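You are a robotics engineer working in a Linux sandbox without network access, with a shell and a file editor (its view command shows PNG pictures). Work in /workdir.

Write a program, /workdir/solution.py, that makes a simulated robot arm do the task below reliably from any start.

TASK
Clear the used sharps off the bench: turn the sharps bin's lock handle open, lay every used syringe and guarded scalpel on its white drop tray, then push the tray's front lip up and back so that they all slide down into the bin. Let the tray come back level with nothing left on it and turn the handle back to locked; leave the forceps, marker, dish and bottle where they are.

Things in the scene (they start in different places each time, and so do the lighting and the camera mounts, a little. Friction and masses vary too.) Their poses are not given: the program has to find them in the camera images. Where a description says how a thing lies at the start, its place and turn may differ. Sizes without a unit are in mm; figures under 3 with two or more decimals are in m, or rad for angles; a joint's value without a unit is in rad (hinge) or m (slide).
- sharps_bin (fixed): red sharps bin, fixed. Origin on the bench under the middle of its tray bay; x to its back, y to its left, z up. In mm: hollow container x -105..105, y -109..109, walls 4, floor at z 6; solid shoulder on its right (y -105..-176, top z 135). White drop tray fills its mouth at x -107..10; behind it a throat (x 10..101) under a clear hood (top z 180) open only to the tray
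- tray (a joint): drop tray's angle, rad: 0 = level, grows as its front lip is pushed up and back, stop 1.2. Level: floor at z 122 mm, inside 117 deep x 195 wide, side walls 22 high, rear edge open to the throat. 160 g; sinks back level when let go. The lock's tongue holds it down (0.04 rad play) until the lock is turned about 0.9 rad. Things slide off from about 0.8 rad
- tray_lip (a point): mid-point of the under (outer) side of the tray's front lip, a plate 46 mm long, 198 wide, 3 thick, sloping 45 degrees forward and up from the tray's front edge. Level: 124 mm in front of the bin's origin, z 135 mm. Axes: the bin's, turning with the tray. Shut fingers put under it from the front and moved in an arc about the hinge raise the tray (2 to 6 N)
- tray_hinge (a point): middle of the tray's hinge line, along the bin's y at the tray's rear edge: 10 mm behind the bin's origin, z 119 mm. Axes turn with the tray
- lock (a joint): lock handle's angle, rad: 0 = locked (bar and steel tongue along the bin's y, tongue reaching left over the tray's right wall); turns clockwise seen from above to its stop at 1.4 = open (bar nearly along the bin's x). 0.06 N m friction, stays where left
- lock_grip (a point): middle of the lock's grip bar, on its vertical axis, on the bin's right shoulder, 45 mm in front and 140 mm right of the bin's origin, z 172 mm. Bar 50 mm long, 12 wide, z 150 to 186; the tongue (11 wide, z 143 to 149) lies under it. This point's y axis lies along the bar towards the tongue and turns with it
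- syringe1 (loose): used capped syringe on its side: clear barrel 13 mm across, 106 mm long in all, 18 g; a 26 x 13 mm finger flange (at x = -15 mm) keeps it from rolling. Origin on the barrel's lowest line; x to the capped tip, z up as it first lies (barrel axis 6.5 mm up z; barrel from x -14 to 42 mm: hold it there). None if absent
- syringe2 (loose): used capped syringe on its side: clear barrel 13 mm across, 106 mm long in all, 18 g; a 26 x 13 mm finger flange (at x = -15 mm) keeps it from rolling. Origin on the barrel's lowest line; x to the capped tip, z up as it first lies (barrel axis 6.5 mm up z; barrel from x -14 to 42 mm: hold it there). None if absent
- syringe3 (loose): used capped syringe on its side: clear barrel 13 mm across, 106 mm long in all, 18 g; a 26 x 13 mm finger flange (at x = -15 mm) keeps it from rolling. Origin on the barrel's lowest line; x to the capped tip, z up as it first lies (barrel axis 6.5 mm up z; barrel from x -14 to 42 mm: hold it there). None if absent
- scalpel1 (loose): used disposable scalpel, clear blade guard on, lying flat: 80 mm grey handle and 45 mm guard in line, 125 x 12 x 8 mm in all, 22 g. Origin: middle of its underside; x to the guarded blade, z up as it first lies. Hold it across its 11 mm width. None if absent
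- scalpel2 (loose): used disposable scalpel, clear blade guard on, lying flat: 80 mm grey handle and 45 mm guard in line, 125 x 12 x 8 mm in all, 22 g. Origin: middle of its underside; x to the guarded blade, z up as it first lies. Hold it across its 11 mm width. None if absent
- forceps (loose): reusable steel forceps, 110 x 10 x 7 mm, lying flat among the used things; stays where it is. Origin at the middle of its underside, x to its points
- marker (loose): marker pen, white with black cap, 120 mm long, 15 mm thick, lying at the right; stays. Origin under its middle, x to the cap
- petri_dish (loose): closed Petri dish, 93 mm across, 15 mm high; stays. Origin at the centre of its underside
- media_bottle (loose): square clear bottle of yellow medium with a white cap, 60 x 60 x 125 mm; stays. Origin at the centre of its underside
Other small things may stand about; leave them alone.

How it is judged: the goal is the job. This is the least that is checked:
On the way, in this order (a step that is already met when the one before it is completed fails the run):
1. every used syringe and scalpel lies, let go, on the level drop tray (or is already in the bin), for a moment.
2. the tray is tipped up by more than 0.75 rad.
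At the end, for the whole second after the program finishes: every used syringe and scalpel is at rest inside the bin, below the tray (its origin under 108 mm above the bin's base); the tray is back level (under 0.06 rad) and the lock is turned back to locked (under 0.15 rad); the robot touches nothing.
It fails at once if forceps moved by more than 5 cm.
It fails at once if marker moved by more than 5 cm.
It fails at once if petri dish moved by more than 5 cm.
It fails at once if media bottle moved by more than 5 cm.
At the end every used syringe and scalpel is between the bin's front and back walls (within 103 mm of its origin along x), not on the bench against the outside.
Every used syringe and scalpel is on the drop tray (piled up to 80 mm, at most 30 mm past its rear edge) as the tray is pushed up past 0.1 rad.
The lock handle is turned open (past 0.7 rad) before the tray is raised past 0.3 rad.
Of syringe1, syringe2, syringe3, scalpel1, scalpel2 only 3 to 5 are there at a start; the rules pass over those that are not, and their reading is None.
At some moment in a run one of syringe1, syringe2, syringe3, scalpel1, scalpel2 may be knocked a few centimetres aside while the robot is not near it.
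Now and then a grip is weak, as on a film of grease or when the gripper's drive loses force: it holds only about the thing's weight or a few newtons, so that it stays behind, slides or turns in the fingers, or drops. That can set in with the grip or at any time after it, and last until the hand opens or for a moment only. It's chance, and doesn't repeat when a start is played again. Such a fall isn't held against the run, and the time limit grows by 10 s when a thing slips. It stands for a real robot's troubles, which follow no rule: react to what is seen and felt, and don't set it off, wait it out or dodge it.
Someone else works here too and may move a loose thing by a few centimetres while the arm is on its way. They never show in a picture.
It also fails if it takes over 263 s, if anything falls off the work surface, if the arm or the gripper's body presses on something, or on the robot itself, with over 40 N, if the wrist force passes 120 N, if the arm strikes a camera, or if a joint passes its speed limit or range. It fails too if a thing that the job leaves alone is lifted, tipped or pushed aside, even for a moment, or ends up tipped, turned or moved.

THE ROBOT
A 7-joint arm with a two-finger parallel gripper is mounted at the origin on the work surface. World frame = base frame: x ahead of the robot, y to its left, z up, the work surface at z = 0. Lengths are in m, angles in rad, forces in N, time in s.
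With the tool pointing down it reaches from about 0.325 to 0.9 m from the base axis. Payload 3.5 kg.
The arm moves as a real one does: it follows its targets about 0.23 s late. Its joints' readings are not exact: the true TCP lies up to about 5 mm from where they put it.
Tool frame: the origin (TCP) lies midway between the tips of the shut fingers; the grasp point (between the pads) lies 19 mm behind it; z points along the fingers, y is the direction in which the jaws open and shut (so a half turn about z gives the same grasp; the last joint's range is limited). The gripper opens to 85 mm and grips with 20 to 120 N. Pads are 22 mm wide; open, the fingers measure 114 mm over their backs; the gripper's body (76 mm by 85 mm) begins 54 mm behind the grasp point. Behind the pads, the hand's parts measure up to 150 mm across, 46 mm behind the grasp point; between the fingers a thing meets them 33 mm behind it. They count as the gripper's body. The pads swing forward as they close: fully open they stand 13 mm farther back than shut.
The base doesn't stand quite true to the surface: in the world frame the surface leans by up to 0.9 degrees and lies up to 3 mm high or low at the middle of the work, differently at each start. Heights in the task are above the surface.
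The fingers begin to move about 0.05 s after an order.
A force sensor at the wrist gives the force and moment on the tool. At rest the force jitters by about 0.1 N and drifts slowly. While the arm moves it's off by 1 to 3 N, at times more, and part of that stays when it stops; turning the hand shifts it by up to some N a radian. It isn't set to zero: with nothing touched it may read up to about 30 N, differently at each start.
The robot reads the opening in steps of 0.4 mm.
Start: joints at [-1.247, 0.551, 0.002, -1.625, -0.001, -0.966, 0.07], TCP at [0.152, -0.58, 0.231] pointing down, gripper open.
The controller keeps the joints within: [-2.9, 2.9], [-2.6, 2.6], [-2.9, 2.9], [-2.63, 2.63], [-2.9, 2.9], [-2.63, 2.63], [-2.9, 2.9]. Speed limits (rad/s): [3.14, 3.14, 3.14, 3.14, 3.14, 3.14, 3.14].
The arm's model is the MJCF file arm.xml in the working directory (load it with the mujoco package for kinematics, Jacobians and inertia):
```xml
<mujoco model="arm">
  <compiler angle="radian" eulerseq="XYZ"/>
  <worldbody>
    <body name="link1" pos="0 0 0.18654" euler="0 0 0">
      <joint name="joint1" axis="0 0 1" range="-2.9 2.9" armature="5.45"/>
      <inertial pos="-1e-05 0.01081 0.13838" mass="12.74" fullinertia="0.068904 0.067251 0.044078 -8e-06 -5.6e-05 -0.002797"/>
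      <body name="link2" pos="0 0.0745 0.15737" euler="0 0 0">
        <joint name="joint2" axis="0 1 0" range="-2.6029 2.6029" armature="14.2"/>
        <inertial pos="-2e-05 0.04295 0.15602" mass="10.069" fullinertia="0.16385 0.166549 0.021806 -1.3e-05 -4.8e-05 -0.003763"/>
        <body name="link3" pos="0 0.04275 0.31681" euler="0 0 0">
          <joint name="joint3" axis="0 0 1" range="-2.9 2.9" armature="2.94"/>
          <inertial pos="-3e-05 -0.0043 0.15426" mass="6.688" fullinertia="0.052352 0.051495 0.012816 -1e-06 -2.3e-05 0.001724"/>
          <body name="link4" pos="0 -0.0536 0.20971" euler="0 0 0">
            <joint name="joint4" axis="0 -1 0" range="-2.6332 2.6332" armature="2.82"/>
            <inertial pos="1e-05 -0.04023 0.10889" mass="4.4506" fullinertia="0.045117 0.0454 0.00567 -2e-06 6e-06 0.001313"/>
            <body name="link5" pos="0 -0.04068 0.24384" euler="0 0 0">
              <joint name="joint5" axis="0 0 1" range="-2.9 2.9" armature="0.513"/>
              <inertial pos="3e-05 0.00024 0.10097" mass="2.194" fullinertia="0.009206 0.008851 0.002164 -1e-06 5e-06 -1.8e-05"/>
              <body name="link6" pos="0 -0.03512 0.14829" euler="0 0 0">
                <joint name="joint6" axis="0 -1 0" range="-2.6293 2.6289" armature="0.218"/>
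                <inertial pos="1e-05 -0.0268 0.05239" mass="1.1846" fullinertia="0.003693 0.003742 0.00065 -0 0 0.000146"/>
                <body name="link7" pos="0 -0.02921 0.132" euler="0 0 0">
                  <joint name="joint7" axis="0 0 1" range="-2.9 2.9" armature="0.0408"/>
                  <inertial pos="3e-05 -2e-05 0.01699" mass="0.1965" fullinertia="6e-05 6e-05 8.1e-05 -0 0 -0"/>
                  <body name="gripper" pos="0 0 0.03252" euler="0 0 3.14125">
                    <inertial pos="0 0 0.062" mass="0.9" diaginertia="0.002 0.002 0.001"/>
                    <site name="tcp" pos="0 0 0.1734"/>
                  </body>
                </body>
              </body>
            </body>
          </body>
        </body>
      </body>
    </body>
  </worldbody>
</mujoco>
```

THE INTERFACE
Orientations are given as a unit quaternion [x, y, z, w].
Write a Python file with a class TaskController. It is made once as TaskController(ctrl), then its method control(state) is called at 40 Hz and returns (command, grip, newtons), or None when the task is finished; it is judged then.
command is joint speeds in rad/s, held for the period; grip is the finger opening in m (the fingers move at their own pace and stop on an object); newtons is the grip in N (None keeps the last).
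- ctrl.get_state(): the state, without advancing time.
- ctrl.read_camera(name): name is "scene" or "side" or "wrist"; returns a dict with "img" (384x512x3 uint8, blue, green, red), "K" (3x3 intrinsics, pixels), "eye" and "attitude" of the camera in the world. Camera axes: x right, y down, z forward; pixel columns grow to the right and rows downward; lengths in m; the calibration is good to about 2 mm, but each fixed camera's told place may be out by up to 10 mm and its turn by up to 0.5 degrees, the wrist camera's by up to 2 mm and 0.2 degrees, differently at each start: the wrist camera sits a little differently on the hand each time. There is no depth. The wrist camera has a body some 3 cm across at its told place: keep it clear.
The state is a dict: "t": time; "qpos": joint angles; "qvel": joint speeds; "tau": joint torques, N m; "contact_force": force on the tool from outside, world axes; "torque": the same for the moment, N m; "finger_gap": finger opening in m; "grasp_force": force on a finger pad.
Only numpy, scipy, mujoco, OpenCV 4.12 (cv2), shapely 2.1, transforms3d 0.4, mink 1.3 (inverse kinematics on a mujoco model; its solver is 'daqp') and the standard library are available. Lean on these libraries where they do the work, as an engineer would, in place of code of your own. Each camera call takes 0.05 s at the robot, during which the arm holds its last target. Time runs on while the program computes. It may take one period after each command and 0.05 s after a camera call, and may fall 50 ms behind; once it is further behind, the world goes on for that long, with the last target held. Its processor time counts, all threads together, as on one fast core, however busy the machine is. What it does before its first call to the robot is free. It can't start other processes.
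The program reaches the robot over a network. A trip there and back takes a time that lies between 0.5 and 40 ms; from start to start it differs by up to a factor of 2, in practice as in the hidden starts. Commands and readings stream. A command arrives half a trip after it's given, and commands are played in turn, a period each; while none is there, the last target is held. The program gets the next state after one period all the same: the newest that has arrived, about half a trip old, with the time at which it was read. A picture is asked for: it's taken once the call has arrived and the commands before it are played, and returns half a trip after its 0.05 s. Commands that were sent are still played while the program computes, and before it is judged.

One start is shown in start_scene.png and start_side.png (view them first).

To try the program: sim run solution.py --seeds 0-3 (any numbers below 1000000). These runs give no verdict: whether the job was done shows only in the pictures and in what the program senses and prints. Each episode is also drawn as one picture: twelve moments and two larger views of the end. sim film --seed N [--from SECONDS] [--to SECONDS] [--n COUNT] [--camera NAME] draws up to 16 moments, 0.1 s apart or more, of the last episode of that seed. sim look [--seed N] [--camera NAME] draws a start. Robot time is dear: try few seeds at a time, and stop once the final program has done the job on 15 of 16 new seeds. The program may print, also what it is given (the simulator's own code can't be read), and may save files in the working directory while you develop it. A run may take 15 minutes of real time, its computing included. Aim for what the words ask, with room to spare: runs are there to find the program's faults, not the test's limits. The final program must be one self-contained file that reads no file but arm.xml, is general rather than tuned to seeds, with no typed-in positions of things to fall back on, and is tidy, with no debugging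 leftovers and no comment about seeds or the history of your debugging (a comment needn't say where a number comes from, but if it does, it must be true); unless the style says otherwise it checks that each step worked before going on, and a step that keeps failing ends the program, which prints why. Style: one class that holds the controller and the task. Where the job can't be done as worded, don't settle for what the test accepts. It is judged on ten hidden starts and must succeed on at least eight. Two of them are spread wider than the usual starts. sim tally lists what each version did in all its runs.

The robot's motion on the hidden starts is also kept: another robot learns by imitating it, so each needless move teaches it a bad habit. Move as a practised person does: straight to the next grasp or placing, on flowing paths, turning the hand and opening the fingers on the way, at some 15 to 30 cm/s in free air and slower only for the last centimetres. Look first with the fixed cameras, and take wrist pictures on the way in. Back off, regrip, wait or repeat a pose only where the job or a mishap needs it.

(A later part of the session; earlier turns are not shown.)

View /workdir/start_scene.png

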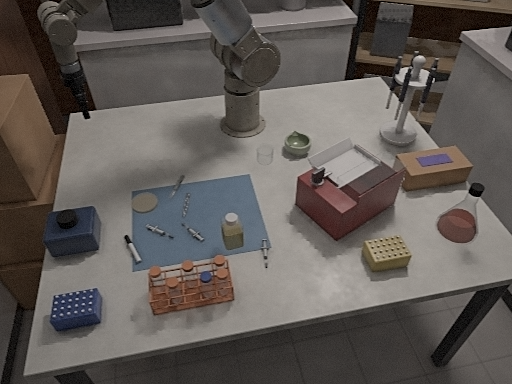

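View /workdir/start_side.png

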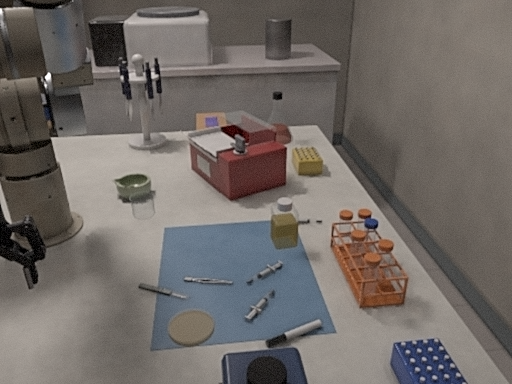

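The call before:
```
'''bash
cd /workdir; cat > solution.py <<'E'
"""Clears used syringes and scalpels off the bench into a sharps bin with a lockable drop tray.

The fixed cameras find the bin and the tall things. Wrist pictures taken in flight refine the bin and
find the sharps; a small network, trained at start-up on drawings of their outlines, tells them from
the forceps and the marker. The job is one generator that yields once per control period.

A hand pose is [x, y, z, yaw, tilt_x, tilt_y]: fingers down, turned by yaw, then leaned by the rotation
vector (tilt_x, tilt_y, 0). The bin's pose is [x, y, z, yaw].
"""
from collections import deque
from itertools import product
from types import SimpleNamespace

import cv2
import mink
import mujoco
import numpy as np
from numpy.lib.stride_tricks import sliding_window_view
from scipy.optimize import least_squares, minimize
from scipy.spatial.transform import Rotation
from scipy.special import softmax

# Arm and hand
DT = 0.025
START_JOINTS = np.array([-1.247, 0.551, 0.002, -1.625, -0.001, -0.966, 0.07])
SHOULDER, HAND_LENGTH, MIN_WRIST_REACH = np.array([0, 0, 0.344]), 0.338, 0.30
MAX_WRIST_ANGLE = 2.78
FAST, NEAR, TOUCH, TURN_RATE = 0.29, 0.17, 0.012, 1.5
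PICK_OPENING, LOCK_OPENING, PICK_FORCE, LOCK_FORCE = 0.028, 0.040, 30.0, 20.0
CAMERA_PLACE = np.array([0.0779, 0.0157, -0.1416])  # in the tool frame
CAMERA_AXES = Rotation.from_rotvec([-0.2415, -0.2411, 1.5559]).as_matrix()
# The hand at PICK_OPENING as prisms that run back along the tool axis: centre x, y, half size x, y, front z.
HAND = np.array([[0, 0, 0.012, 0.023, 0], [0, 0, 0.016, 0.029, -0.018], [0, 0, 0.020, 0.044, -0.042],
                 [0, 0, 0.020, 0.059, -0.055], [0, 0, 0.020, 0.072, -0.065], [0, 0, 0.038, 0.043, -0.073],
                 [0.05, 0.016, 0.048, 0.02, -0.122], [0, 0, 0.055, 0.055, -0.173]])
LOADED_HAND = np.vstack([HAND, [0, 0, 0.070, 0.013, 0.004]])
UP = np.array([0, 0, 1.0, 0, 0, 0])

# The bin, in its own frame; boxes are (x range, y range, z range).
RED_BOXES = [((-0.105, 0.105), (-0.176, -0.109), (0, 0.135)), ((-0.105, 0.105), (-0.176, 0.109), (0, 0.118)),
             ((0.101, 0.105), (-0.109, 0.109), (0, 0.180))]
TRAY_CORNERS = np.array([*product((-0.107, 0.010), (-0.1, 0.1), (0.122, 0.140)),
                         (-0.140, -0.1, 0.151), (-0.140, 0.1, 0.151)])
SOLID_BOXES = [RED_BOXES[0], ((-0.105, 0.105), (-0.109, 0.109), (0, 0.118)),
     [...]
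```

        outside = np.maximum(np.maximum(np.abs(x - shape[:, 0]) - shape[:, 2], np.abs(y - shape[:, 1]) - shape[:, 3]),
                             z - shape[:, 4])
        return outside.min(initial=0.03)

    def bench_height(self, place):
        """The bench's height, from the plane that fits the touches so far and leans the least."""
        touches = np.reshape(self.touches, (-1, 3))
        rows = np.c_[np.ones(len(touches)), touches[:, :2] - place[:2]]
        return np.linalg.solve(rows.T @ rows + np.diag([0.02, 0.006, 0.006]), rows.T @ touches[:, 2])[0]

    def nearest_yaw(self, pose, turn=0.0, near=None, period=np.pi):
        """The equivalent yaw nearest to the hand's that the last joint can take and then turn on from."""
        near = self.goal()[3] if near is None else near
        overrun = lambda yaw: max(0, *(abs(self.wrist_angle(np.r_[pose[:3], y])) - MAX_WRIST_ANGLE - 0.2
                                       for y in (yaw, yaw + turn)))
        return min(pose[3] + period * np.arange(-2, 3), key=lambda yaw: 100 * overrun(yaw) + abs(yaw - near))

    @staticmethod
    def wrist_angle(pose):
        """Roughly the last joint's angle for a pose."""
        return np.arctan2(pose[1], pose[0]) + 0.08 - pose[3]

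    # ------------------------------------------------------------------ motion

    def take_over_arm(self):
        at_start = np.abs(self.state["qpos"] - START_JOINTS).max() < 0.02
        self.target.update(START_JOINTS if at_start else self.state["qpos"])
        axes = self.target.data.site_xmat[0]
        self.halt(np.r_[self.target.data.site_xpos[0], np.arctan2(axes[3], axes[0]), 0, 0])

    def joint_speeds(self):
        self.recent.append(self.plan.popleft() if self.plan else self.recent[-1])
        pose = np.mean(self.recent, axis=0)
        rotation = mink.SO3.from_matrix(self.axes(pose))
        self.tool_task.set_target(mink.SE3.from_rotation_and_translation(rotation, pose[:3]))
        speeds = mink.solve_ik(self.target, [self.tool_task, self.posture_task], DT, "daqp", limits=self.limits)
        self.target.integrate_inplace(speeds, DT)
        return speeds

    def tcp(self):
        return self.measured.data.site_xpos[0].copy()

    def goal(self):
        """The pose at the end of the plan."""
        return (self.plan or self.recent)[-1].copy()

    def move(self, path, speed=FAST):
        """Appends a path to the plan."""
        path = np.vstack([self.goal(), path])
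        steps = np.diff(path, axis=0)
        times = np.r_[0, np.cumsum(np.maximum(np.linalg.norm(steps[:, :3], axis=1) / speed,
                                              np.linalg.norm(steps[:, 3:], axis=1) / TURN_RATE))]
        ticks = np.linspace(0, times[-1], max(1, round(times[-1] / DT)) + 1)[1:]
        self.plan.extend(np.column_stack([np.interp(ticks, times, column) for column in path.T]))

    def steer(self, change):
        """Bends what is left of the plan so that it ends moved by change."""
        ticks = int(max(np.linalg.norm(change[:3]) / NEAR, np.linalg.norm(change[3:]) / TURN_RATE) / DT) + 1
        self.plan.extend([self.goal()] * (ticks - len(self.plan)))
        shares = np.minimum(np.arange(1, len(self.plan) + 1) / max(ticks, len(self.plan) // 2), 1)
        self.plan = deque(np.array(self.plan) + shares[:, None] * change)

    def halt(self, pose=None):
        """Drops the plan; given a pose, the target goes there at once."""
        self.plan.clear()
        if pose is not None:
            self.recent.extend([pose] * self.recent.maxlen)

    def is_moving(self, tolerance=0.002):
        return (bool(self.plan) or np.linalg.norm(self.tcp() - self.goal()[:3]) > tolerance
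                or np.abs(self.state["qvel"]).max() > 40 * tolerance)

    def follow(self):
        while self.plan:
            yield

    def settle(self, tolerance=0.002):
        yield from self.follow()
        for _ in range(round(0.9 / DT)):
            if not self.is_moving(tolerance):
                return
            yield

    def follow_until_contact(self, newtons, use_pads=True, abort=lambda: False):
        """Follows the plan to rest. True as soon as the wrist force changes by newtons or a pad touches."""
        forces = deque(maxlen=round(1.0 / DT))
        for _ in self.settle(0.003):
            forces.append(self.state["contact_force"])
            if np.linalg.norm(forces[-1] - np.median(forces, axis=0)) > newtons or (
                    use_pads and self.state["grasp_force"] > 1.0):
                return True
            if abort():
                break
            yield
        return False

    @staticmethod
    def wait(seconds):
        for _ in range(round(seconds / DT)):
            yield

    def shut_fingers(self):
        """Closes the fingers and waits until they have stopped."""
        self.opening = 0.0
        gaps = deque(maxlen=4)
        for tick in range(round(1.0 / DT)):
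            gaps.append(self.state["finger_gap"])
            if tick > 8 and max(gaps) - min(gaps) < 0.0005:
                return
            yield

    def open_fingers(self, opening):
        self.opening = opening
        for _ in range(round(0.6 / DT)):
            if self.state["finger_gap"] > opening - 0.004:
                return
            yield

    # ------------------------------------------------------------------ seeing the bin and the tall things

    def picture(self, name):
        """A white-balanced view; each camera's white is taken from the bench in its first picture."""
        shot = self.ctrl.read_camera(name)
        if name not in self.white:
            pixels = shot["img"][100:300:4, 130:380:4].reshape(-1, 3).astype(float)
            pixels = pixels[(pixels.min(axis=1) > 0.76 * pixels.max(axis=1)) & (pixels.max(axis=1) > 70)]
            self.white[name] = np.median(pixels / pixels.mean(axis=1, keepdims=True), axis=0)
        return SimpleNamespace(img=cv2.transform(shot["img"], np.diag(1 / self.white[name])), K=np.array(shot["K"]),
                               eye=np.array(shot["eye"]), axes=Rotation.from_quat(shot["attitude"]).as_matrix(),
                               gap=self.state["finger_gap"])

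    def survey_with_fixed_cameras(self):
        """Places the bin by its red silhouettes, and the tall things by their strong colours, in both views."""
        views = [self.picture(name) for name in ("scene", "side")]
        reds = [(self.redness(view.img) > 0.03).astype(np.float32) for view in views]
        both = np.prod([self.on_map(view, red, 0.06) for view, red in zip(views, reds)], axis=0)
        column, row = cv2.minMaxLoc(cv2.blur(both, (45, 45)))[3]
        middle = MAP_CORNER + [column * MAP_CELL, row * MAP_CELL, 0.06]
        corners = [np.clip(self.project(view, middle).astype(int) - 90, 0, (332, 204)) for view in views]
        crops = [red[v:v + 180, u:u + 180] for red, (u, v) in zip(reds, corners)]
        parts = [self.grid(*box) for box in RED_BOXES] + [TRAY_CORNERS]

        def misfit(x):
            total = 0.0
            for view, corner, crop in zip(views, corners, crops):
                drawn = np.zeros(crop.shape, np.uint8)
                for part, value in zip(parts, (1, 1, 1, 0)):
                    self.fill(drawn, self.project(view, self.transform([x[0], x[1], 0, x[2]], part)) - corner, value)
                total -= (cv2.mean(crop, drawn)[0] - 0.45) * cv2.countNonZero(drawn) / (1.1 * crop.sum() + 1)
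            return total

        fits = []
        for yaw in np.arctan2(middle[1], middle[0]) + np.array([-0.3, 0.5]):
            guess = np.r_[self.transform([*middle, yaw], [0, 0.05, 0])[:2], yaw]
            simplex = np.vstack([guess, guess + np.diag([0.03, 0.03, 0.25])])
            fits.append(minimize(misfit, guess, method="Nelder-Mead", options=dict(initial_simplex=simplex, maxfev=70)))
        best = min(fits, key=lambda fit: fit.fun)
        if best.fun > -0.4:
            raise RuntimeError("the fixed cameras don't show the red bin")
        self.set_bin(np.array([best.x[0], best.x[1], 0, best.x[2]]))
        strong = [self.on_map(view, (self.warmth(view.img) > 0.14).astype(np.uint8), 0.045) for view in views]
        self.coloured = cv2.morphologyEx(strong[0] & strong[1], cv2.MORPH_OPEN, None)
        self.tall_zone = cv2.dilate(self.coloured, None, iterations=14)

    def refine_bin(self, views):
        """Fits the bin to the rim of its shoulder and of the lock's white collar. False if too little is seen."""
        turn = np.linspace(0, 2 * np.pi, 40, endpoint=False)
        radial = np.c_[np.cos(turn), np.sin(turn), 0 * turn]
        sides = [((-0.104, -0.171), (-0.104, -0.114), (-1, 0, 0)), ((0.1035, -0.171), (0.1035, -0.114), (1, 0, 0)),
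                 ((-0.1, -0.1753), (0.1, -0.1753), (0, -1, 0))]
        rim = np.vstack([np.linspace((*a, 0.135), (*b, 0.135), 20) for a, b, _ in sides]
                        + [0.022 * radial + [*LOCK_AXIS, 0.142]])
        outward = np.vstack([np.tile(normal, (20, 1)) for *_, normal in sides] + [-radial])
        maps = [(self.redness(view.img), cv2.GaussianBlur(view.img[..., 2] - view.img[..., 1].astype(np.float32), (5, 5), 0.8))
                for view in views]
        pose = self.bin
        for reach in (0.025, 0.008, 0.004):
            offsets = np.arange(-reach - 0.003, reach + 0.0031, 0.0005)
            edges = []
            for view, (redness, contrast) in zip(views, maps):
                lines = self.project(view, self.transform(pose, rim[:, None] + offsets[:, None] * outward[:, None]))
                red, level = (cv2.remap(image, lines.astype(np.float32), None, cv2.INTER_LINEAR)
                              for image in (redness, contrast))
                drop = (level[:, 4:-8] - level[:, 8:-4]) * ((red[:, :-12] > 0.1) & (red[:, 12:] < 0.5 * red[:, :-12]))
                found = (drop.max(axis=1) > 8) & ((lines > 2) & (lines < (509, 381))).all(axis=(1, 2))
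                pixels = lines[np.arange(len(rim)), drop.argmax(axis=1) + 6]
                ends = [self.project(view, self.transform(pose, rim + s * np.cross(outward, [0, 0, 1]))) for s in (0, 1e-3)]
                normals = (ends[1] - ends[0])[:, ::-1] * [1, -1]
                normals /= np.linalg.norm(normals, axis=1, keepdims=True)
                edges.append((view, rim[found], pixels[found], normals[found]))

            def residuals(x):
                errors = [((self.project(v, self.transform(x, p)) - seen) * n).sum(axis=1) for v, p, seen, n in edges]
                return np.concatenate(errors + [(x - self.bin) / [0.05, 0.05, 0.002, 0.1]])

            fit = least_squares(residuals, pose, loss="soft_l1", f_scale=0.5, x_scale=[1e-3, 1e-3, 1e-3, 0.01], max_nfev=6)
            pose = fit.x
        if np.sum(np.abs(fit.fun) < 1.2) < 25 * len(views):
            return False
        self.set_bin(pose)
        return True

    def set_bin(self, pose):
        self.bin = pose
        points = []
        for box in SOLID_BOXES:
            spacings = (0.012, 0.012, 0.03)
            block = self.grid(*(np.linspace(a, b, int(np.ceil((b - a) / s)) + 1) for (a, b), s in zip(box, spacings)))
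            on_side = np.isclose(block[:, :2, None], box[:2]).any(axis=(1, 2))
            points.append(block[on_side])
        self.bin_points = self.in_world(np.vstack(points))

    def update_footprints(self, view, visible):
        """Redraws the coloured things (bottle, rack, dish) where the view shows the bench."""
        warm = (self.warmth(view.img) > 0.03).astype(np.uint8) & visible
        kernel = cv2.getStructuringElement(cv2.MORPH_ELLIPSE, (11, 11))
        foot, waist = (cv2.morphologyEx(cv2.morphologyEx(self.on_map(view, warm, z), cv2.MORPH_OPEN, np.ones((4, 4))),
                                        cv2.MORPH_CLOSE, kernel) for z in (0.008, 0.045))
        known = cv2.erode(self.on_map(view, visible, 0.008) & self.on_map(view, visible, 0.045), None, iterations=3) > 0
        self.coloured[known] = (foot & (waist | (1 - self.tall_zone)))[known]

    # ------------------------------------------------------------------ seeing the sharps

    def sharps(self):
        return [thing for thing in self.things if thing.kind in SHARPS and thing.evidence > CERTAIN]

    def update_bench(self, view):
        visible = self.visible(view, on_bin=False)
        self.update_footprints(view, visible)
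        strong = cv2.morphologyEx((self.warmth(view.img) > 0.07).astype(np.uint8), cv2.MORPH_CLOSE, np.ones((11, 11)))
        visible &= 1 - strong
        known = [thing for thing in self.things if not thing.on_bin]
        height = 0.005 + self.bench_height(view.eye)
        found = yield from self.detect(view, height, visible, known)
        reachable = [thing for thing in found if 0.27 < np.hypot(*thing.place[:2]) < 0.9]
        self.merge(view, visible, known, reachable, on_bin=False)

    def update_bin_top(self, view):
        """Counts the sharps on the tray and notes those that have fallen onto the rest of the bin."""
        visible = self.visible(view, on_bin=True)
        known = [thing for thing in self.things if thing.on_bin]
        found = yield from self.detect(view, self.bin[2] + BIN_TOP + 0.005, visible, known)
        found = [thing for thing in found if thing.kind in SHARPS and thing.score > CERTAIN]
        on_tray = [SimpleNamespace(lane=self.in_bin(t.place)[1]) for t in found if self.is_on_tray(t)]
        if len(on_tray) > len(self.laid):
            self.laid = on_tray
        handle = self.in_world([*LOCK_AXIS, 0])
        astray = [t for t in found if not self.is_on_tray(t) and self.distance_from(t, handle) > 0.015]
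        self.merge(view, visible, known, astray, on_bin=True)

    def is_on_tray(self, thing):
        x, y, _ = self.in_bin(thing.place)
        return -0.115 < x < 0.02 and abs(y) < 0.092

    def merge(self, view, visible, known, found, on_bin):
        """Updates the known things from one view. A thing that has left its place is sought nearby."""
        distance = lambda a, b: np.linalg.norm(a.place[:2] - b.place[:2])
        fresh = []
        for seen in found:
            same = [t for t in known if t.last_view is not view and distance(t, seen) < 0.03
                    and abs(np.sin(t.yaw - seen.yaw)) < 0.35]
            if same:
                self.absorb(min(same, key=lambda t: distance(t, seen)), seen, view)
            else:
                fresh.append(seen)
        for thing in known:
            if thing.last_view is view or self.share_visible(view, visible, thing) < 0.6:
                continue
            moved = [s for s in fresh if s.kind == thing.kind and s.score > CERTAIN and distance(thing, s) < 0.1]
            if moved:
                seen = min(moved, key=lambda s: distance(thing, s))
                fresh.remove(seen)
                self.absorb(thing, seen, view)
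            elif self.share_visible(view, visible, thing) > 0.95:
                thing.evidence = min(thing.evidence, 2.5 * CERTAIN) - CERTAIN
                if thing.evidence <= 0:
                    self.things.remove(thing)
                if thing.kind in SHARPS and 0 < thing.evidence <= CERTAIN:
                    self.lost_at.append(thing.place)
        for seen in fresh:
            thing = SimpleNamespace(key=object(), on_bin=on_bin, tries=0, evidence=0.0, votes=0.0)
            self.absorb(thing, seen, view)
            self.things.append(thing)

    @staticmethod
    def absorb(thing, seen, view):
        """Takes a thing's pose from the newest view; near views count most towards its kind."""
        thing.votes = thing.votes + seen.scores / np.linalg.norm(view.eye - seen.place) ** 2
        thing.kind = KINDS[np.argmax(thing.votes)]
        thing.evidence += seen.score
        thing.place, thing.yaw, thing.last_view = seen.place, seen.yaw, view

    def visible(self, view, on_bin):
        """The pixels of a wrist view that show the bench, or else the top of the bin, and not the hand."""
        parts = [self.in_world(part) for part in [self.grid(*box) for box in RED_BOXES] + [TRAY_CORNERS]]
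        mask = np.full(view.img.shape[:2], int(not on_bin), np.uint8)
        if on_bin:
            parts = [self.in_world(self.grid((-0.16, 0.12), (-0.21, 0.13), [BIN_TOP]))]
        for part in parts:
            self.fill(mask, self.project(view, part), int(on_bin))
        half, back = view.gap / 2, 0.0135 * (view.gap / 0.085) ** 2
        finger = np.array([(0.013, half - 0.002, 0.001 - back), (-0.013, half - 0.002, 0.001 - back),
                           (0.013, half + 0.010, 0.001 - back), (0.015, half + 0.026, -0.046 - back),
                           (-0.02, half + 0.002, -0.05), (0.012, 0.08, -0.085), (-0.02, 0.08, -0.1), (-0.02, 0.01, -0.09)])
        on_hand = SimpleNamespace(K=view.K, eye=CAMERA_PLACE, axes=CAMERA_AXES)
        for side in (1, -1):
            self.fill(mask, self.project(on_hand, finger * [1, side, 1]), 0)
        mask[333:] = 0
        return mask

    def share_visible(self, view, visible, thing):
        return self.rectify(view, visible, thing.place, thing.yaw, (55, 6), 0.002).mean()

    def detect(self, view, height, visible, known=()):
        """The long thin things lying on a level plane: bar-shaped blemishes, named and placed by the network."""
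        ray = view.axes @ [0, -0.1, 1]
        centre = view.eye + ray * (height - view.eye[2]) / ray[2]
        size = (SCAN_SIZE, SCAN_SIZE)
        top = self.rectify(view, view.img, centre, 0, size, SCAN_CELL)
        ground = cv2.medianBlur(top, 15)
        blemish = np.maximum.reduce(cv2.split(cv2.absdiff(top, ground))) / (cv2.cvtColor(ground, cv2.COLOR_BGR2GRAY) + np.float32(20))
        blemish = np.clip((blemish - 0.025) / 0.09, 0, 1) * self.rectify(view, visible, centre, 0, size, SCAN_CELL)
        yield
        spectrum = cv2.dft(blemish)
        bars = np.array([cv2.idft(cv2.mulSpectrums(spectrum, bar, 0), flags=cv2.DFT_REAL_OUTPUT | cv2.DFT_SCALE)
                         for bar in self.bar_spectra])
        best = bars.max(axis=0)
        peaks = np.argwhere((best >= cv2.dilate(best, np.ones((9, 9)))) & (best > 0.25))
        guesses = [SimpleNamespace(place=centre + SCAN_CELL * np.r_[np.array([col, row]) - (SCAN_SIZE - 1) / 2, 0],
                                   yaw=SCAN_ANGLES[bars[:, row, col].argmax()])
                   for row, col in sorted(peaks, key=lambda peak: -best[tuple(peak)])[:16]]
        found = []
        for count, guess in enumerate([*known, *guesses]):
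            explained = any(self.distance_from(t, guess.place) < 0.008 and t.score > CERTAIN for t in found)
            if explained or self.share_visible(view, visible, guess) < 0.6:
                continue
            if count % 4 == 0:
                yield
            seen = self.classify(view, np.r_[guess.place[:2], height], guess.yaw)
            if seen.score > SEEN and self.share_visible(view, visible, seen) > 0.85:
                found.append(seen)
        kept = []
        for seen in sorted(found, key=lambda t: -t.score):
            if not any(self.distance_from(t, seen.place) < 0.014 and abs(np.sin(t.yaw - seen.yaw)) < 0.35 for t in kept):
                kept.append(seen)
        return kept

    def classify(self, view, place, yaw):
        """Slides the network's window round a guess; returns the best fitting kind and its pose."""
        hidden, hidden_bias, output, output_bias = self.network
        turns, slide_x, slide_y = (-0.07, 0, 0.07), 11, 4
        odds = []
        for turn in turns:
            patch = self.rectify(view, view.img, place, yaw + turn, (PATCH_W + 4 * slide_x, PATCH_H + 4 * slide_y), 0.001)
            windows = sliding_window_view(self.features(patch), (PATCH_H // 2, PATCH_W // 2, 4))
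            logits = np.maximum(windows.reshape(-1, len(hidden)) @ hidden + hidden_bias, 0) @ output + output_bias
            odds.append((logits[:, :-1] - logits[:, -1:]).reshape(*windows.shape[:2], len(KINDS), 2))
        odds = np.moveaxis(odds, 3, 0)
        scores = odds.max(axis=(1, 2, 3, 4))
        if scores[KINDS.index("marker")] > CERTAIN / 2:  # the marker's shadow can pass for a thinner thing
            scores = np.minimum(scores, scores[KINDS.index("marker")] - [1, 1, 1, 0])
        kind = scores.argmax()
        _, _, _, flipped = np.unravel_index(odds[kind].argmax(), odds[kind].shape)
        weights = softmax(odds[kind, ..., flipped])
        turn, row, column = ((weights * index).sum() for index in np.indices(weights.shape))
        yaw += np.interp(turn, range(3), turns)
        place = self.transform([*place, yaw], [0.002 * (column - slide_x), 0.002 * (row - slide_y), 0])
        return SimpleNamespace(kind=KINDS[kind], score=scores[kind], scores=scores, place=place,
                               yaw=(yaw + flipped * np.pi + np.pi) % (2 * np.pi) - np.pi)

    @staticmethod
    def features(patch):
        """Edges across and along a patch, local brightness and local colour, at half its resolution."""
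        image = cv2.GaussianBlur(cv2.log(patch.astype(np.float32) + 20), (5, 5), 0.8)
        mean = np.full((1, 3), 1 / 3)
        across, along = (cv2.transform(cv2.Sobel(image, -1, *order, scale=1 / 8) ** 2, mean) for order in ((1, 0), (0, 1)))
        energy = across + along + 0.02 ** 2
        light, colour = cv2.transform(image, mean), image[..., 2] - image[..., 0]
        maps = [1.5 * across / energy, 0.7 * along / energy,
                0.8 * np.tanh((light - cv2.GaussianBlur(light, (0, 0), 3)) / 0.06),
                0.6 * np.tanh((colour - cv2.GaussianBlur(colour, (0, 0), 5)) / 0.1)]
        return cv2.resize(cv2.merge(maps), None, fx=0.5, fy=0.5, interpolation=cv2.INTER_AREA)

    @staticmethod
    def bar_spectrum(angle):
        """A filter for a bar 110 by 18 mm with nothing beside it."""
        y, x = np.mgrid[:SCAN_SIZE, :SCAN_SIZE] * SCAN_CELL - SCAN_SIZE // 2 * SCAN_CELL
        along, across = np.abs(x * np.cos(angle) + y * np.sin(angle)), np.abs(y * np.cos(angle) - x * np.sin(angle))
        within = lambda value, limit: np.clip((limit - value) / SCAN_CELL, 0, 1)
        core = within(along, 0.055) * within(across, 0.009)
        flanks = within(along, 0.055) * within(np.abs(across - 0.019), 0.006)
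        return cv2.dft(np.fft.ifftshift(core / core.sum() - flanks / flanks.sum()).astype(np.float32))

    # ------------------------------------------------------------------ training the network

    def train_network(self, samples=24000, units=64, steps=4000, batch=128):
        """One hidden layer, fitted by Adam. Its outputs are each kind either way round, then 'nothing'."""
        rng = np.random.default_rng(0)
        nothing = len(KINDS)
        labels = rng.choice(nothing + 1, samples, p=[0.11, 0.16, 0.12, 0.08, 0.53])
        data = np.empty((samples, PATCH_H // 2, PATCH_W // 2, 4), np.float16)
        for i, label in enumerate(labels):
            data[i] = self.features(self.draw_sample(rng, KINDS[label] if label < nothing else None))
        layers = (((data[0].size, units), 0.01), (units, 0), ((units, 2 * nothing + 1), 0.1), (2 * nothing + 1, 0))
        weights = [(scale * rng.standard_normal(shape)).astype(np.float32) for shape, scale in layers]
        means, squares = ([np.zeros_like(w) for w in weights] for _ in range(2))
        for step in range(steps):
            chosen = rng.integers(samples, size=batch)
            x, y = data[chosen].astype(np.float32), 2 * labels[chosen]
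            x[::2] = x[::2, ::-1]
            x[batch // 2:] = x[batch // 2:, :, ::-1]
            y[batch // 2:] += y[batch // 2:] < 2 * nothing
            x = x.reshape(batch, -1)
            hidden = np.maximum(x @ weights[0] + weights[1], 0)
            error = softmax(hidden @ weights[2] + weights[3], axis=1)
            error[np.arange(batch), y] -= 1
            error /= batch
            back = error @ weights[2].T * (hidden > 0)
            gradients = (x.T @ back, back.sum(axis=0), hidden.T @ error, error.sum(axis=0))
            for weight, gradient, mean, square in zip(weights, gradients, means, squares):
                gradient += 0.002 * weight
                mean += 0.1 * (gradient - mean)
                square += 0.01 * (gradient ** 2 - square)
                weight -= 1e-3 * (1 - step / steps) * mean / (np.sqrt(square) + 1e-6)
                weight[np.abs(weight) < 1e-12] = 0  # denormal numbers are slow
        return weights

    def draw_sample(self, rng, kind):
        """A patch with a thing of a kind in its middle, or with none there, on mat, bench or bin among clutter."""
        uniform, sign = rng.uniform, lambda: rng.choice((-1, 1))
        grounds = np.array([(140, 122, 105), (170, 170, 170), (65, 65, 130)]) * uniform(0.8, 1.15, (3, 1))
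        ground, other = rng.choice(grounds + rng.normal(0, 5, (3, 3)), 2, replace=False, p=(0.52, 0.41, 0.07))
        image = np.empty((2 * PATCH_H, 2 * PATCH_W, 3), np.uint8)
        image[:] = ground
        for _ in range(rng.choice((0, 0, 1, 1, 2)) if kind else rng.integers(4)):
            style = rng.choice(("edge", "shadow", "object"), p=(0.45, 0.25, 0.3))
            box = np.array([(-1, 0), (1, 0), (1, 1), (-1, 1)]) * (uniform(15, 200), sign() * uniform(8, 100))
            at, angle = (uniform(-70, 70), uniform(-18, 18)), rng.choice((rng.normal(0, 0.08), uniform(0, np.pi)))
            if kind and style == "object":
                side = sign()
                box = side * np.array([(0, 0), (60, 0), (60, 60), (0, 60)])
                at, angle = side * np.array([uniform(55, 70), uniform(-30, 10)]), uniform(-0.5, 0.5)
            colour = {"edge": other, "shadow": ground * uniform(0.65, 1.2), "object": uniform(20, 170) * uniform(0.6, 1.2, 3)}
            self.draw_part(image, box, at, angle, colour[style])
            if style == "shadow":
                image = cv2.blur(image, (int(uniform(4, 40)),) * 2)
        if kind:
            if rng.random() < 0.2:
                beside = (uniform(-40, 40), sign() * uniform(18, 34))
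                self.draw_thing(rng, image, ground, rng.choice(KINDS), beside, rng.normal(0, 0.12))
            self.draw_thing(rng, image, ground, kind, uniform(-1.2, 1.2, 2), uniform(-0.04, 0.04))
        elif rng.random() < 0.65:
            off_centre = [((sign() * uniform(8, 70), uniform(-4, 4)), uniform(-0.08, 0.08)),
                          ((uniform(-25, 25), sign() * uniform(4.5, 16)), uniform(-0.1, 0.1)),
                          ((uniform(-50, 50), uniform(-15, 15)), sign() * 6 * uniform(0.14, 0.5) ** 2)]
            self.draw_thing(rng, image, ground, rng.choice(KINDS), *off_centre[rng.choice(3, p=(0.45, 0.3, 0.25))])
        image = cv2.resize(image, (PATCH_W, PATCH_H), interpolation=cv2.INTER_AREA) * np.float32(uniform(0.65, 1.2))
        image += uniform(2, 9) * rng.standard_normal((PATCH_H, PATCH_W, 1), np.float32)
        return np.clip(cv2.GaussianBlur(image, (0, 0), sigmaX=uniform(0.5, 2.2), sigmaY=uniform(0.5, 1.9)), 0, 255)

    def draw_thing(self, rng, image, ground, kind, at, angle):
        """Draws a thing's shadow, its side and its top."""
        scale = (rng.uniform(0.96, 1.04), rng.uniform(0.82, 1.08))
        parts = [(np.array([(x0, -w0), (x1, -w1), (x1, w1), (x0, w0)]) * scale, 160 * rng.uniform(dark, light), opacity)
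                 for x0, x1, w0, w1, dark, light, opacity in OUTLINES[kind]]
        shadow, fall = np.zeros_like(image), rng.normal(0, 4.5 if kind == "marker" else 2.8, 2)
        for corners, _, opacity in parts:
            self.draw_part(shadow, corners, at + fall, angle, [255 * opacity] * 3)
        shadow = cv2.blur(cv2.dilate(shadow, None, iterations=rng.integers(4)), (int(rng.uniform(2, 12)),) * 2)
        image -= cv2.multiply(image, shadow, scale=rng.uniform(0.05, 0.6) / 255)
        lean, tint = rng.normal(0, 1.5, 2), 1 + rng.normal(0, 0.015, 3)
        for shift, shade in ((-lean, rng.uniform(0.45, 1)), (lean, rng.uniform(0.88, 1.22))):
            for corners, grey, opacity in parts:
                self.draw_part(image, corners, at + shift, angle, opacity * grey * shade * tint + (1 - opacity) * ground)

    @staticmethod
    def draw_part(image, corners, at, angle, colour):
        """Fills a polygon given in mm from the middle of an image with two pixels to the mm."""
        c, s = np.cos(angle), np.sin(angle)
        pixels = 2 * (corners @ [[c, s], [-s, c]] + at) + (PATCH_W - 0.5, PATCH_H - 0.5)
        cv2.fillConvexPoly(image, (16 * pixels).astype(np.int32), [float(v) for v in colour], shift=4)

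    # ------------------------------------------------------------------ geometry and image helpers

    @staticmethod
    def axes(pose):
        c, s = np.cos(pose[3]), np.sin(pose[3])
        return cv2.Rodrigues(np.array([pose[4], pose[5], 0.0]))[0] @ [[c, s, 0], [s, -c, 0], [0, 0, -1]]

    @staticmethod
    def tilt(yaw, pitch, roll):
        """The lean of a hand pitched about its jaw axis and rolled about the axis of what it holds."""
        return roll * np.array([np.cos(yaw), np.sin(yaw)]) + pitch * np.array([-np.sin(yaw), np.cos(yaw)])

    def backed_off(self, pose, distance):
        return np.r_[pose[:3] - distance * self.axes(pose)[:, 2], pose[3:]]

    @staticmethod
    def curve(*poses):
        """Points along the Bezier curve with these control poses."""
        share = np.linspace(0, 1, 25)[:, None]
        while len(poses) > 1:
            poses = [a + share * (b - a) for a, b in zip(poses, poses[1:])]
        return poses[0]

    @staticmethod
    def grid(xs, ys, zs):
        return np.stack(np.meshgrid(xs, ys, zs), axis=-1).reshape(-1, 3)

    @staticmethod
    def transform(frame, points):
        c, s = np.cos(frame[3]), np.sin(frame[3])
        return np.asarray(points) @ [[c, s, 0], [-s, c, 0], [0, 0, 1]] + frame[:3]

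    def in_world(self, points):
        return self.transform(self.bin, points)

    def in_bin(self, points):
        return self.transform([0, 0, 0, -self.bin[3]], points - self.bin[:3])

    def distance_from(self, thing, point):
        """Seen from above, from a thing's axis to a point."""
        along, across, _ = self.transform([0, 0, 0, -thing.yaw], point - thing.place)
        return np.hypot(max(abs(along) - 0.05, 0), across)

    @staticmethod
    def project(view, points):
        rays = (points - view.eye) @ view.axes
        return rays[..., :2] / np.maximum(rays[..., 2:], 0.01) * view.K.diagonal()[:2] + view.K[:2, 2]

    def rectify(self, view, image, centre, yaw, size, cell):
        """An image as seen from straight above on a level plane; masks are empty outside the picture."""
        corner, right, down = self.transform([*centre, yaw], cell * (np.array([(0, 0, 0), (1, 0, 0), (0, 1, 0)])
                                                                     - [(size[0] - 1) / 2, (size[1] - 1) / 2, 0]))
        homography = view.K @ view.axes.T @ np.c_[right - corner, down - corner, corner - view.eye]
        border = cv2.BORDER_REPLICATE if image.ndim == 3 else cv2.BORDER_CONSTANT
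        return cv2.warpPerspective(image, homography, size, flags=cv2.INTER_LINEAR | cv2.WARP_INVERSE_MAP, borderMode=border)

    def on_map(self, view, mask, z):
        centre = MAP_CORNER + np.r_[(np.array(MAP_SIZE) - 1) / 2 * MAP_CELL, z]
        return self.rectify(view, mask, centre, 0, MAP_SIZE, MAP_CELL)

    @staticmethod
    def map_points(cells):
        rows, columns = np.nonzero(cells)
        return MAP_CORNER + MAP_CELL * np.c_[columns, rows, 0 * rows]

    @staticmethod
    def fill(mask, pixels, value):
        cv2.fillConvexPoly(mask, cv2.convexHull((16 * pixels).astype(np.int32)), value, shift=4)

    @staticmethod
    def redness(image):
        blue, green, red = cv2.split(cv2.GaussianBlur(image, (5, 5), 0.8).astype(np.float32))
        return (red - green - 1.5 * np.maximum(green - blue, 0)) / (red + green + blue + 30)

    @staticmethod
    def warmth(image):
        """Positive for yellow, orange, beige and green; not for grey, blue or red."""
        blue, green, _ = cv2.split(cv2.blur(image, (3, 3)).astype(np.float32))
        return (green - blue) / (green + blue + 20)
E
cat > dev/wrap.py <<'E'

_Base = TaskController
class _Ctrl:
    def __init__(s, c, owner): s.c = c; s.o = owner
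    def get_state(s): return s.c.get_state()
    def read_camera(s, n):
        d = s.c.read_camera(n); s.o._pics.append(dict(d, name=n, st=s.o.state)); return d
class TaskController(_Base):
    def __init__(s, ctrl):
        s._pics = []; s._log = []; np.set_printoptions(precision=4, suppress=True, linewidth=200)
        super().__init__(_Ctrl(ctrl, s))
    def train_network(s):
        import pickle
        return pickle.load(open('/workdir/data/net2.pkl', 'rb'))
    def say(s, *a): print('%.2f' % s.state['t'], *a)
    def show(s): return ' '.join('%s(%.3f,%.3f,%.2f|%.0f%s)' % (t.kind[:2], *t.place[:2], t.yaw, t.evidence, 'B' * t.on_bin) for t in s.things)
    def transfer(s, item):
        s.say('transfer', item.kind, item.place, s.show() if not s.laid or item.tries else '')
        yield from super().transfer(item)
    def pick(s, item, g):
        r = yield from super().pick(item, g)
        s.say(' pick', r, 'gap %.4f' % s.state['finger_gap'], 'clr %.3f hold %.3f pitch %.2f roll %.2f yaw %.2f' % (g.clearance, g.hold, g.pitch, g.roll, g.pose[3]), 'h %.4f' % (s.touches[-1][2] if s.touches else 9), 'exp %.4f' % g.pose[2])
        return r
    def look_at(s, p):
        yield from super().look_at(p); s.say(' looked', p, s.show(), 'laid', len(s.laid))
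    def turn_lock(s, a, b):
        s.say('lock', s.bin, s.show() if b else '')
        yield from super().turn_lock(a, b)
    def empty_tray(s):
        s.say('tip', len(s.laid), s.show())
        yield from super().empty_tray()
    def detect(s, view, h, vis, known=()):
        r = yield from super().detect(view, h, vis, known)
        s._pics[-1].setdefault('det', []).extend((t.kind, t.score, t.place, t.yaw) for t in r)
        return r
    def control(s, st):
        import pickle, time
        t = time.process_time()
        try: out = super().control(st)
        except Exception:
            import traceback; print(traceback.format_exc()); out = None
        s._log.append(dict(st, qt=s.target.q, opening=s.opening, tcp=s.tcp(), raw=s.recent[-1], cpu=time.process_time() - t))
        if out is None:
            key = '%.4f' % s._pics[0]['eye'][0]
            pickle.dump(dict(log=s._log, pics=s._pics, bin=s.bin, coloured=s.coloured, tall=s.tall_zone), open('/workdir/data/run_%s.pkl' % key, 'wb')); print('key', key)
        return out
E
cat > dev/train.py <<'E'
import sys,time,pickle; sys.path.insert(0,'/workdir')
import solution
t=time.time(); c=solution.TaskController(None); print(time.time()-t); pickle.dump(c.network,open('/workdir/data/net2.pkl','wb'))
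E
OPENBLAS_NUM_THREADS=1 python dev/train.py
cat > dev/replay.py <<'E'
import os; os.environ['OPENBLAS_NUM_THREADS']='1'
import sys,time,pickle,glob,cv2,numpy as np; sys.path.insert(0,'/workdir'); os.chdir('/workdir')
import solution as S
np.set_printoptions(precision=4,suppress=True,linewidth=200)
class Ctl:
    def read_camera(s,n): return s.q.pop(0)
class T(S.TaskController):
    def train_network(s): return pickle.load(open('/workdir/data/net2.pkl','rb'))
def drain(g):
    ts=[]
    try:
        while 1: t=time.process_time(); next(g); ts.append(time.process_time()-t)
    except StopIteration as e: ts.append(time.process_time()-t); return e.value,np.round(np.array(ts)*1000)
def setup(E):
    k=Ctl(); k.q=list(E[:2]); c=T(k); c.state=E[0]['st']; c.take_over_arm(); c.survey_with_fixed_cameras(); return c
def view(c,p): c.state=p['st']; c.ctrl.q=[p]; return c.picture('wrist')
if __name__=='__main__':
  ims=[]
  for f in sorted(glob.glob('data/sv_*')):
    E=pickle.load(open(f,'rb'))['pics']; c=setup(E); c0=c.coloured.copy()
    V=[view(c,p) for p in E[4:-2]]
    for v in V: _,ts=drain(c.update_bench(v))
    t=time.process_time(); ok=c.refine_bin(V[-2:]); t=time.process_time()-t
    print(f[-10:],ok,c.bin,'%.3f'%t,ts,' '.join('%s%.0f'%(t.kind[:2],t.evidence) for t in c.things))
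    for it in c.sharps():
        t=time.process_time(); g=c.choose_grasp(it); t=time.process_time()-t
        if g.pitch or g.roll or g.clearance<.012: print('    ',it.kind,it.place,'clr %.3f'%g.clearance,g.hold,g.pitch,g.roll,'%.2f'%g.pose[3],'%.3f'%t)
    im=c.on_map(V[-3],V[-3].img,.0).copy(); im[c.tall_zone>0,0]//=2
    cv2.drawContours(im,cv2.findContours(c.coloured,0,1)[0],-1,(0,255,0)); cv2.drawContours(im,cv2.findContours(c0,0,1)[0],-1,(0,0,255))
    ims.append(cv2.resize(im[20:200,30:170],None,fx=2.2,fy=2.2))
  cv2.imwrite('pics/a.png',np.vstack([np.hstack((ims*2)[i*6:i*6+6]) for i in range(3)]))
E
python dev/replay.py
```

View /workdir/pics/a.png

```text
32.2979679107666
1.4548.pkl True [0.5328 0.187  0.0004 0.495 ] 0.013 [11.  5. 15. 18. 17. 17.  9.] sy36 sy30 ma12 sy35 fo34 sc39
1.4568.pkl True [ 0.5652  0.2216 -0.0089  0.4173] 0.014 [11. 18. 16. 16. 13.] ma28 sy44 fo27 sc37 sy27
1.4642.pkl True [ 0.5116  0.1814 -0.0015  0.471 ] 0.012 [11.  5.  5. 21. 16. 13.] sy49 ma19 sy27 sc25 fo41 sc39 sy28
1.4668.pkl True [ 0.6415  0.1332 -0.005   0.42  ] 0.013 [11. 20. 22. 17. 18.  9.] ma20 fo25 sy27 sc22 sy10 sc24
     scalpel [ 0.5294 -0.1014  0.005 ] clr 0.012 -0.017 0 0 0.29 0.001
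     syringe [0.4954 0.0108 0.005 ] clr 0.022 0.002 -0.55 0 -0.03 0.002
1.4692.pkl True [0.5482 0.1847 0.0007 0.4023] 0.012 [11. 10.  9. 17. 16. 16.  4.] fo37 sy33 ma14 sc50 sc27
1.4717.pkl True [ 0.5237  0.299  -0.003   0.6102] 0.012 [11. 23. 13.] fo36 sc46 ma12 sc26 sc2 sy53 sy35 sy28
1.4775.pkl True [ 0.5314  0.2901 -0.0021  0.5219] 0.012 [11. 14. 17. 16. 12.] fo37 sy38 sy25 sc28 fo2 sy27 sc24
1.4793.pkl True [ 0.5788  0.2003 -0.0035  0.745 ] 0.013 [11. 10.  8. 17. 17.  8.] fo32 sy40 ma13 sc29 sc24
1.4828.pkl True [ 0.4902  0.2753 -0.0025  0.4309] 0.012 [11. 28. 17. 13.] ma20 fo26 sy36 sy31 sy24 sc44 sc21 fo2
1.4829.pkl True [ 0.5742  0.2433 -0.0014  0.5505] 0.014 [12.  5. 29. 19.] ma31 sy36 sy30 sc39 sc35 fo24 sy29
1.4842.pkl True [ 0.4696  0.3014 -0.0029  0.4402] 0.013 [11.  5. 24. 13.  9.] sy28 fo26 ma14 sy45 sy57 sc25 sc33
1.4846.pkl True [ 0.5225  0.2557 -0.008   0.72  ] 0.012 [11.  5. 28. 27.] sy37 sc45 sc26 ma9 sy35 fo37 sy28
1.4862.pkl True [ 0.4811  0.3209 -0.006   0.782 ] 0.013 [11. 15. 17.] sc27 sc51 fo13 sy33 sy28 sy45
1.4940.pkl True [ 0.4675  0.2686 -0.0036  0.4377] 0.011 [10.  4. 12. 15. 15.  8.] ma20 fo25 sc24 sc26 sy19
1.5004.pkl True [ 0.4902  0.3158 -0.0034  0.5004] 0.011 [10.  9. 16. 16.  4.] sy28 ma6 sy37 sc29 sy19 fo31 sc36
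1.5099.pkl True [ 0.5728  0.2011 -0.0058  0.7185] 0.012 [11. 10. 25. 16.  8.] ma19 sy45 sc40 fo42 sc22 sy28
```

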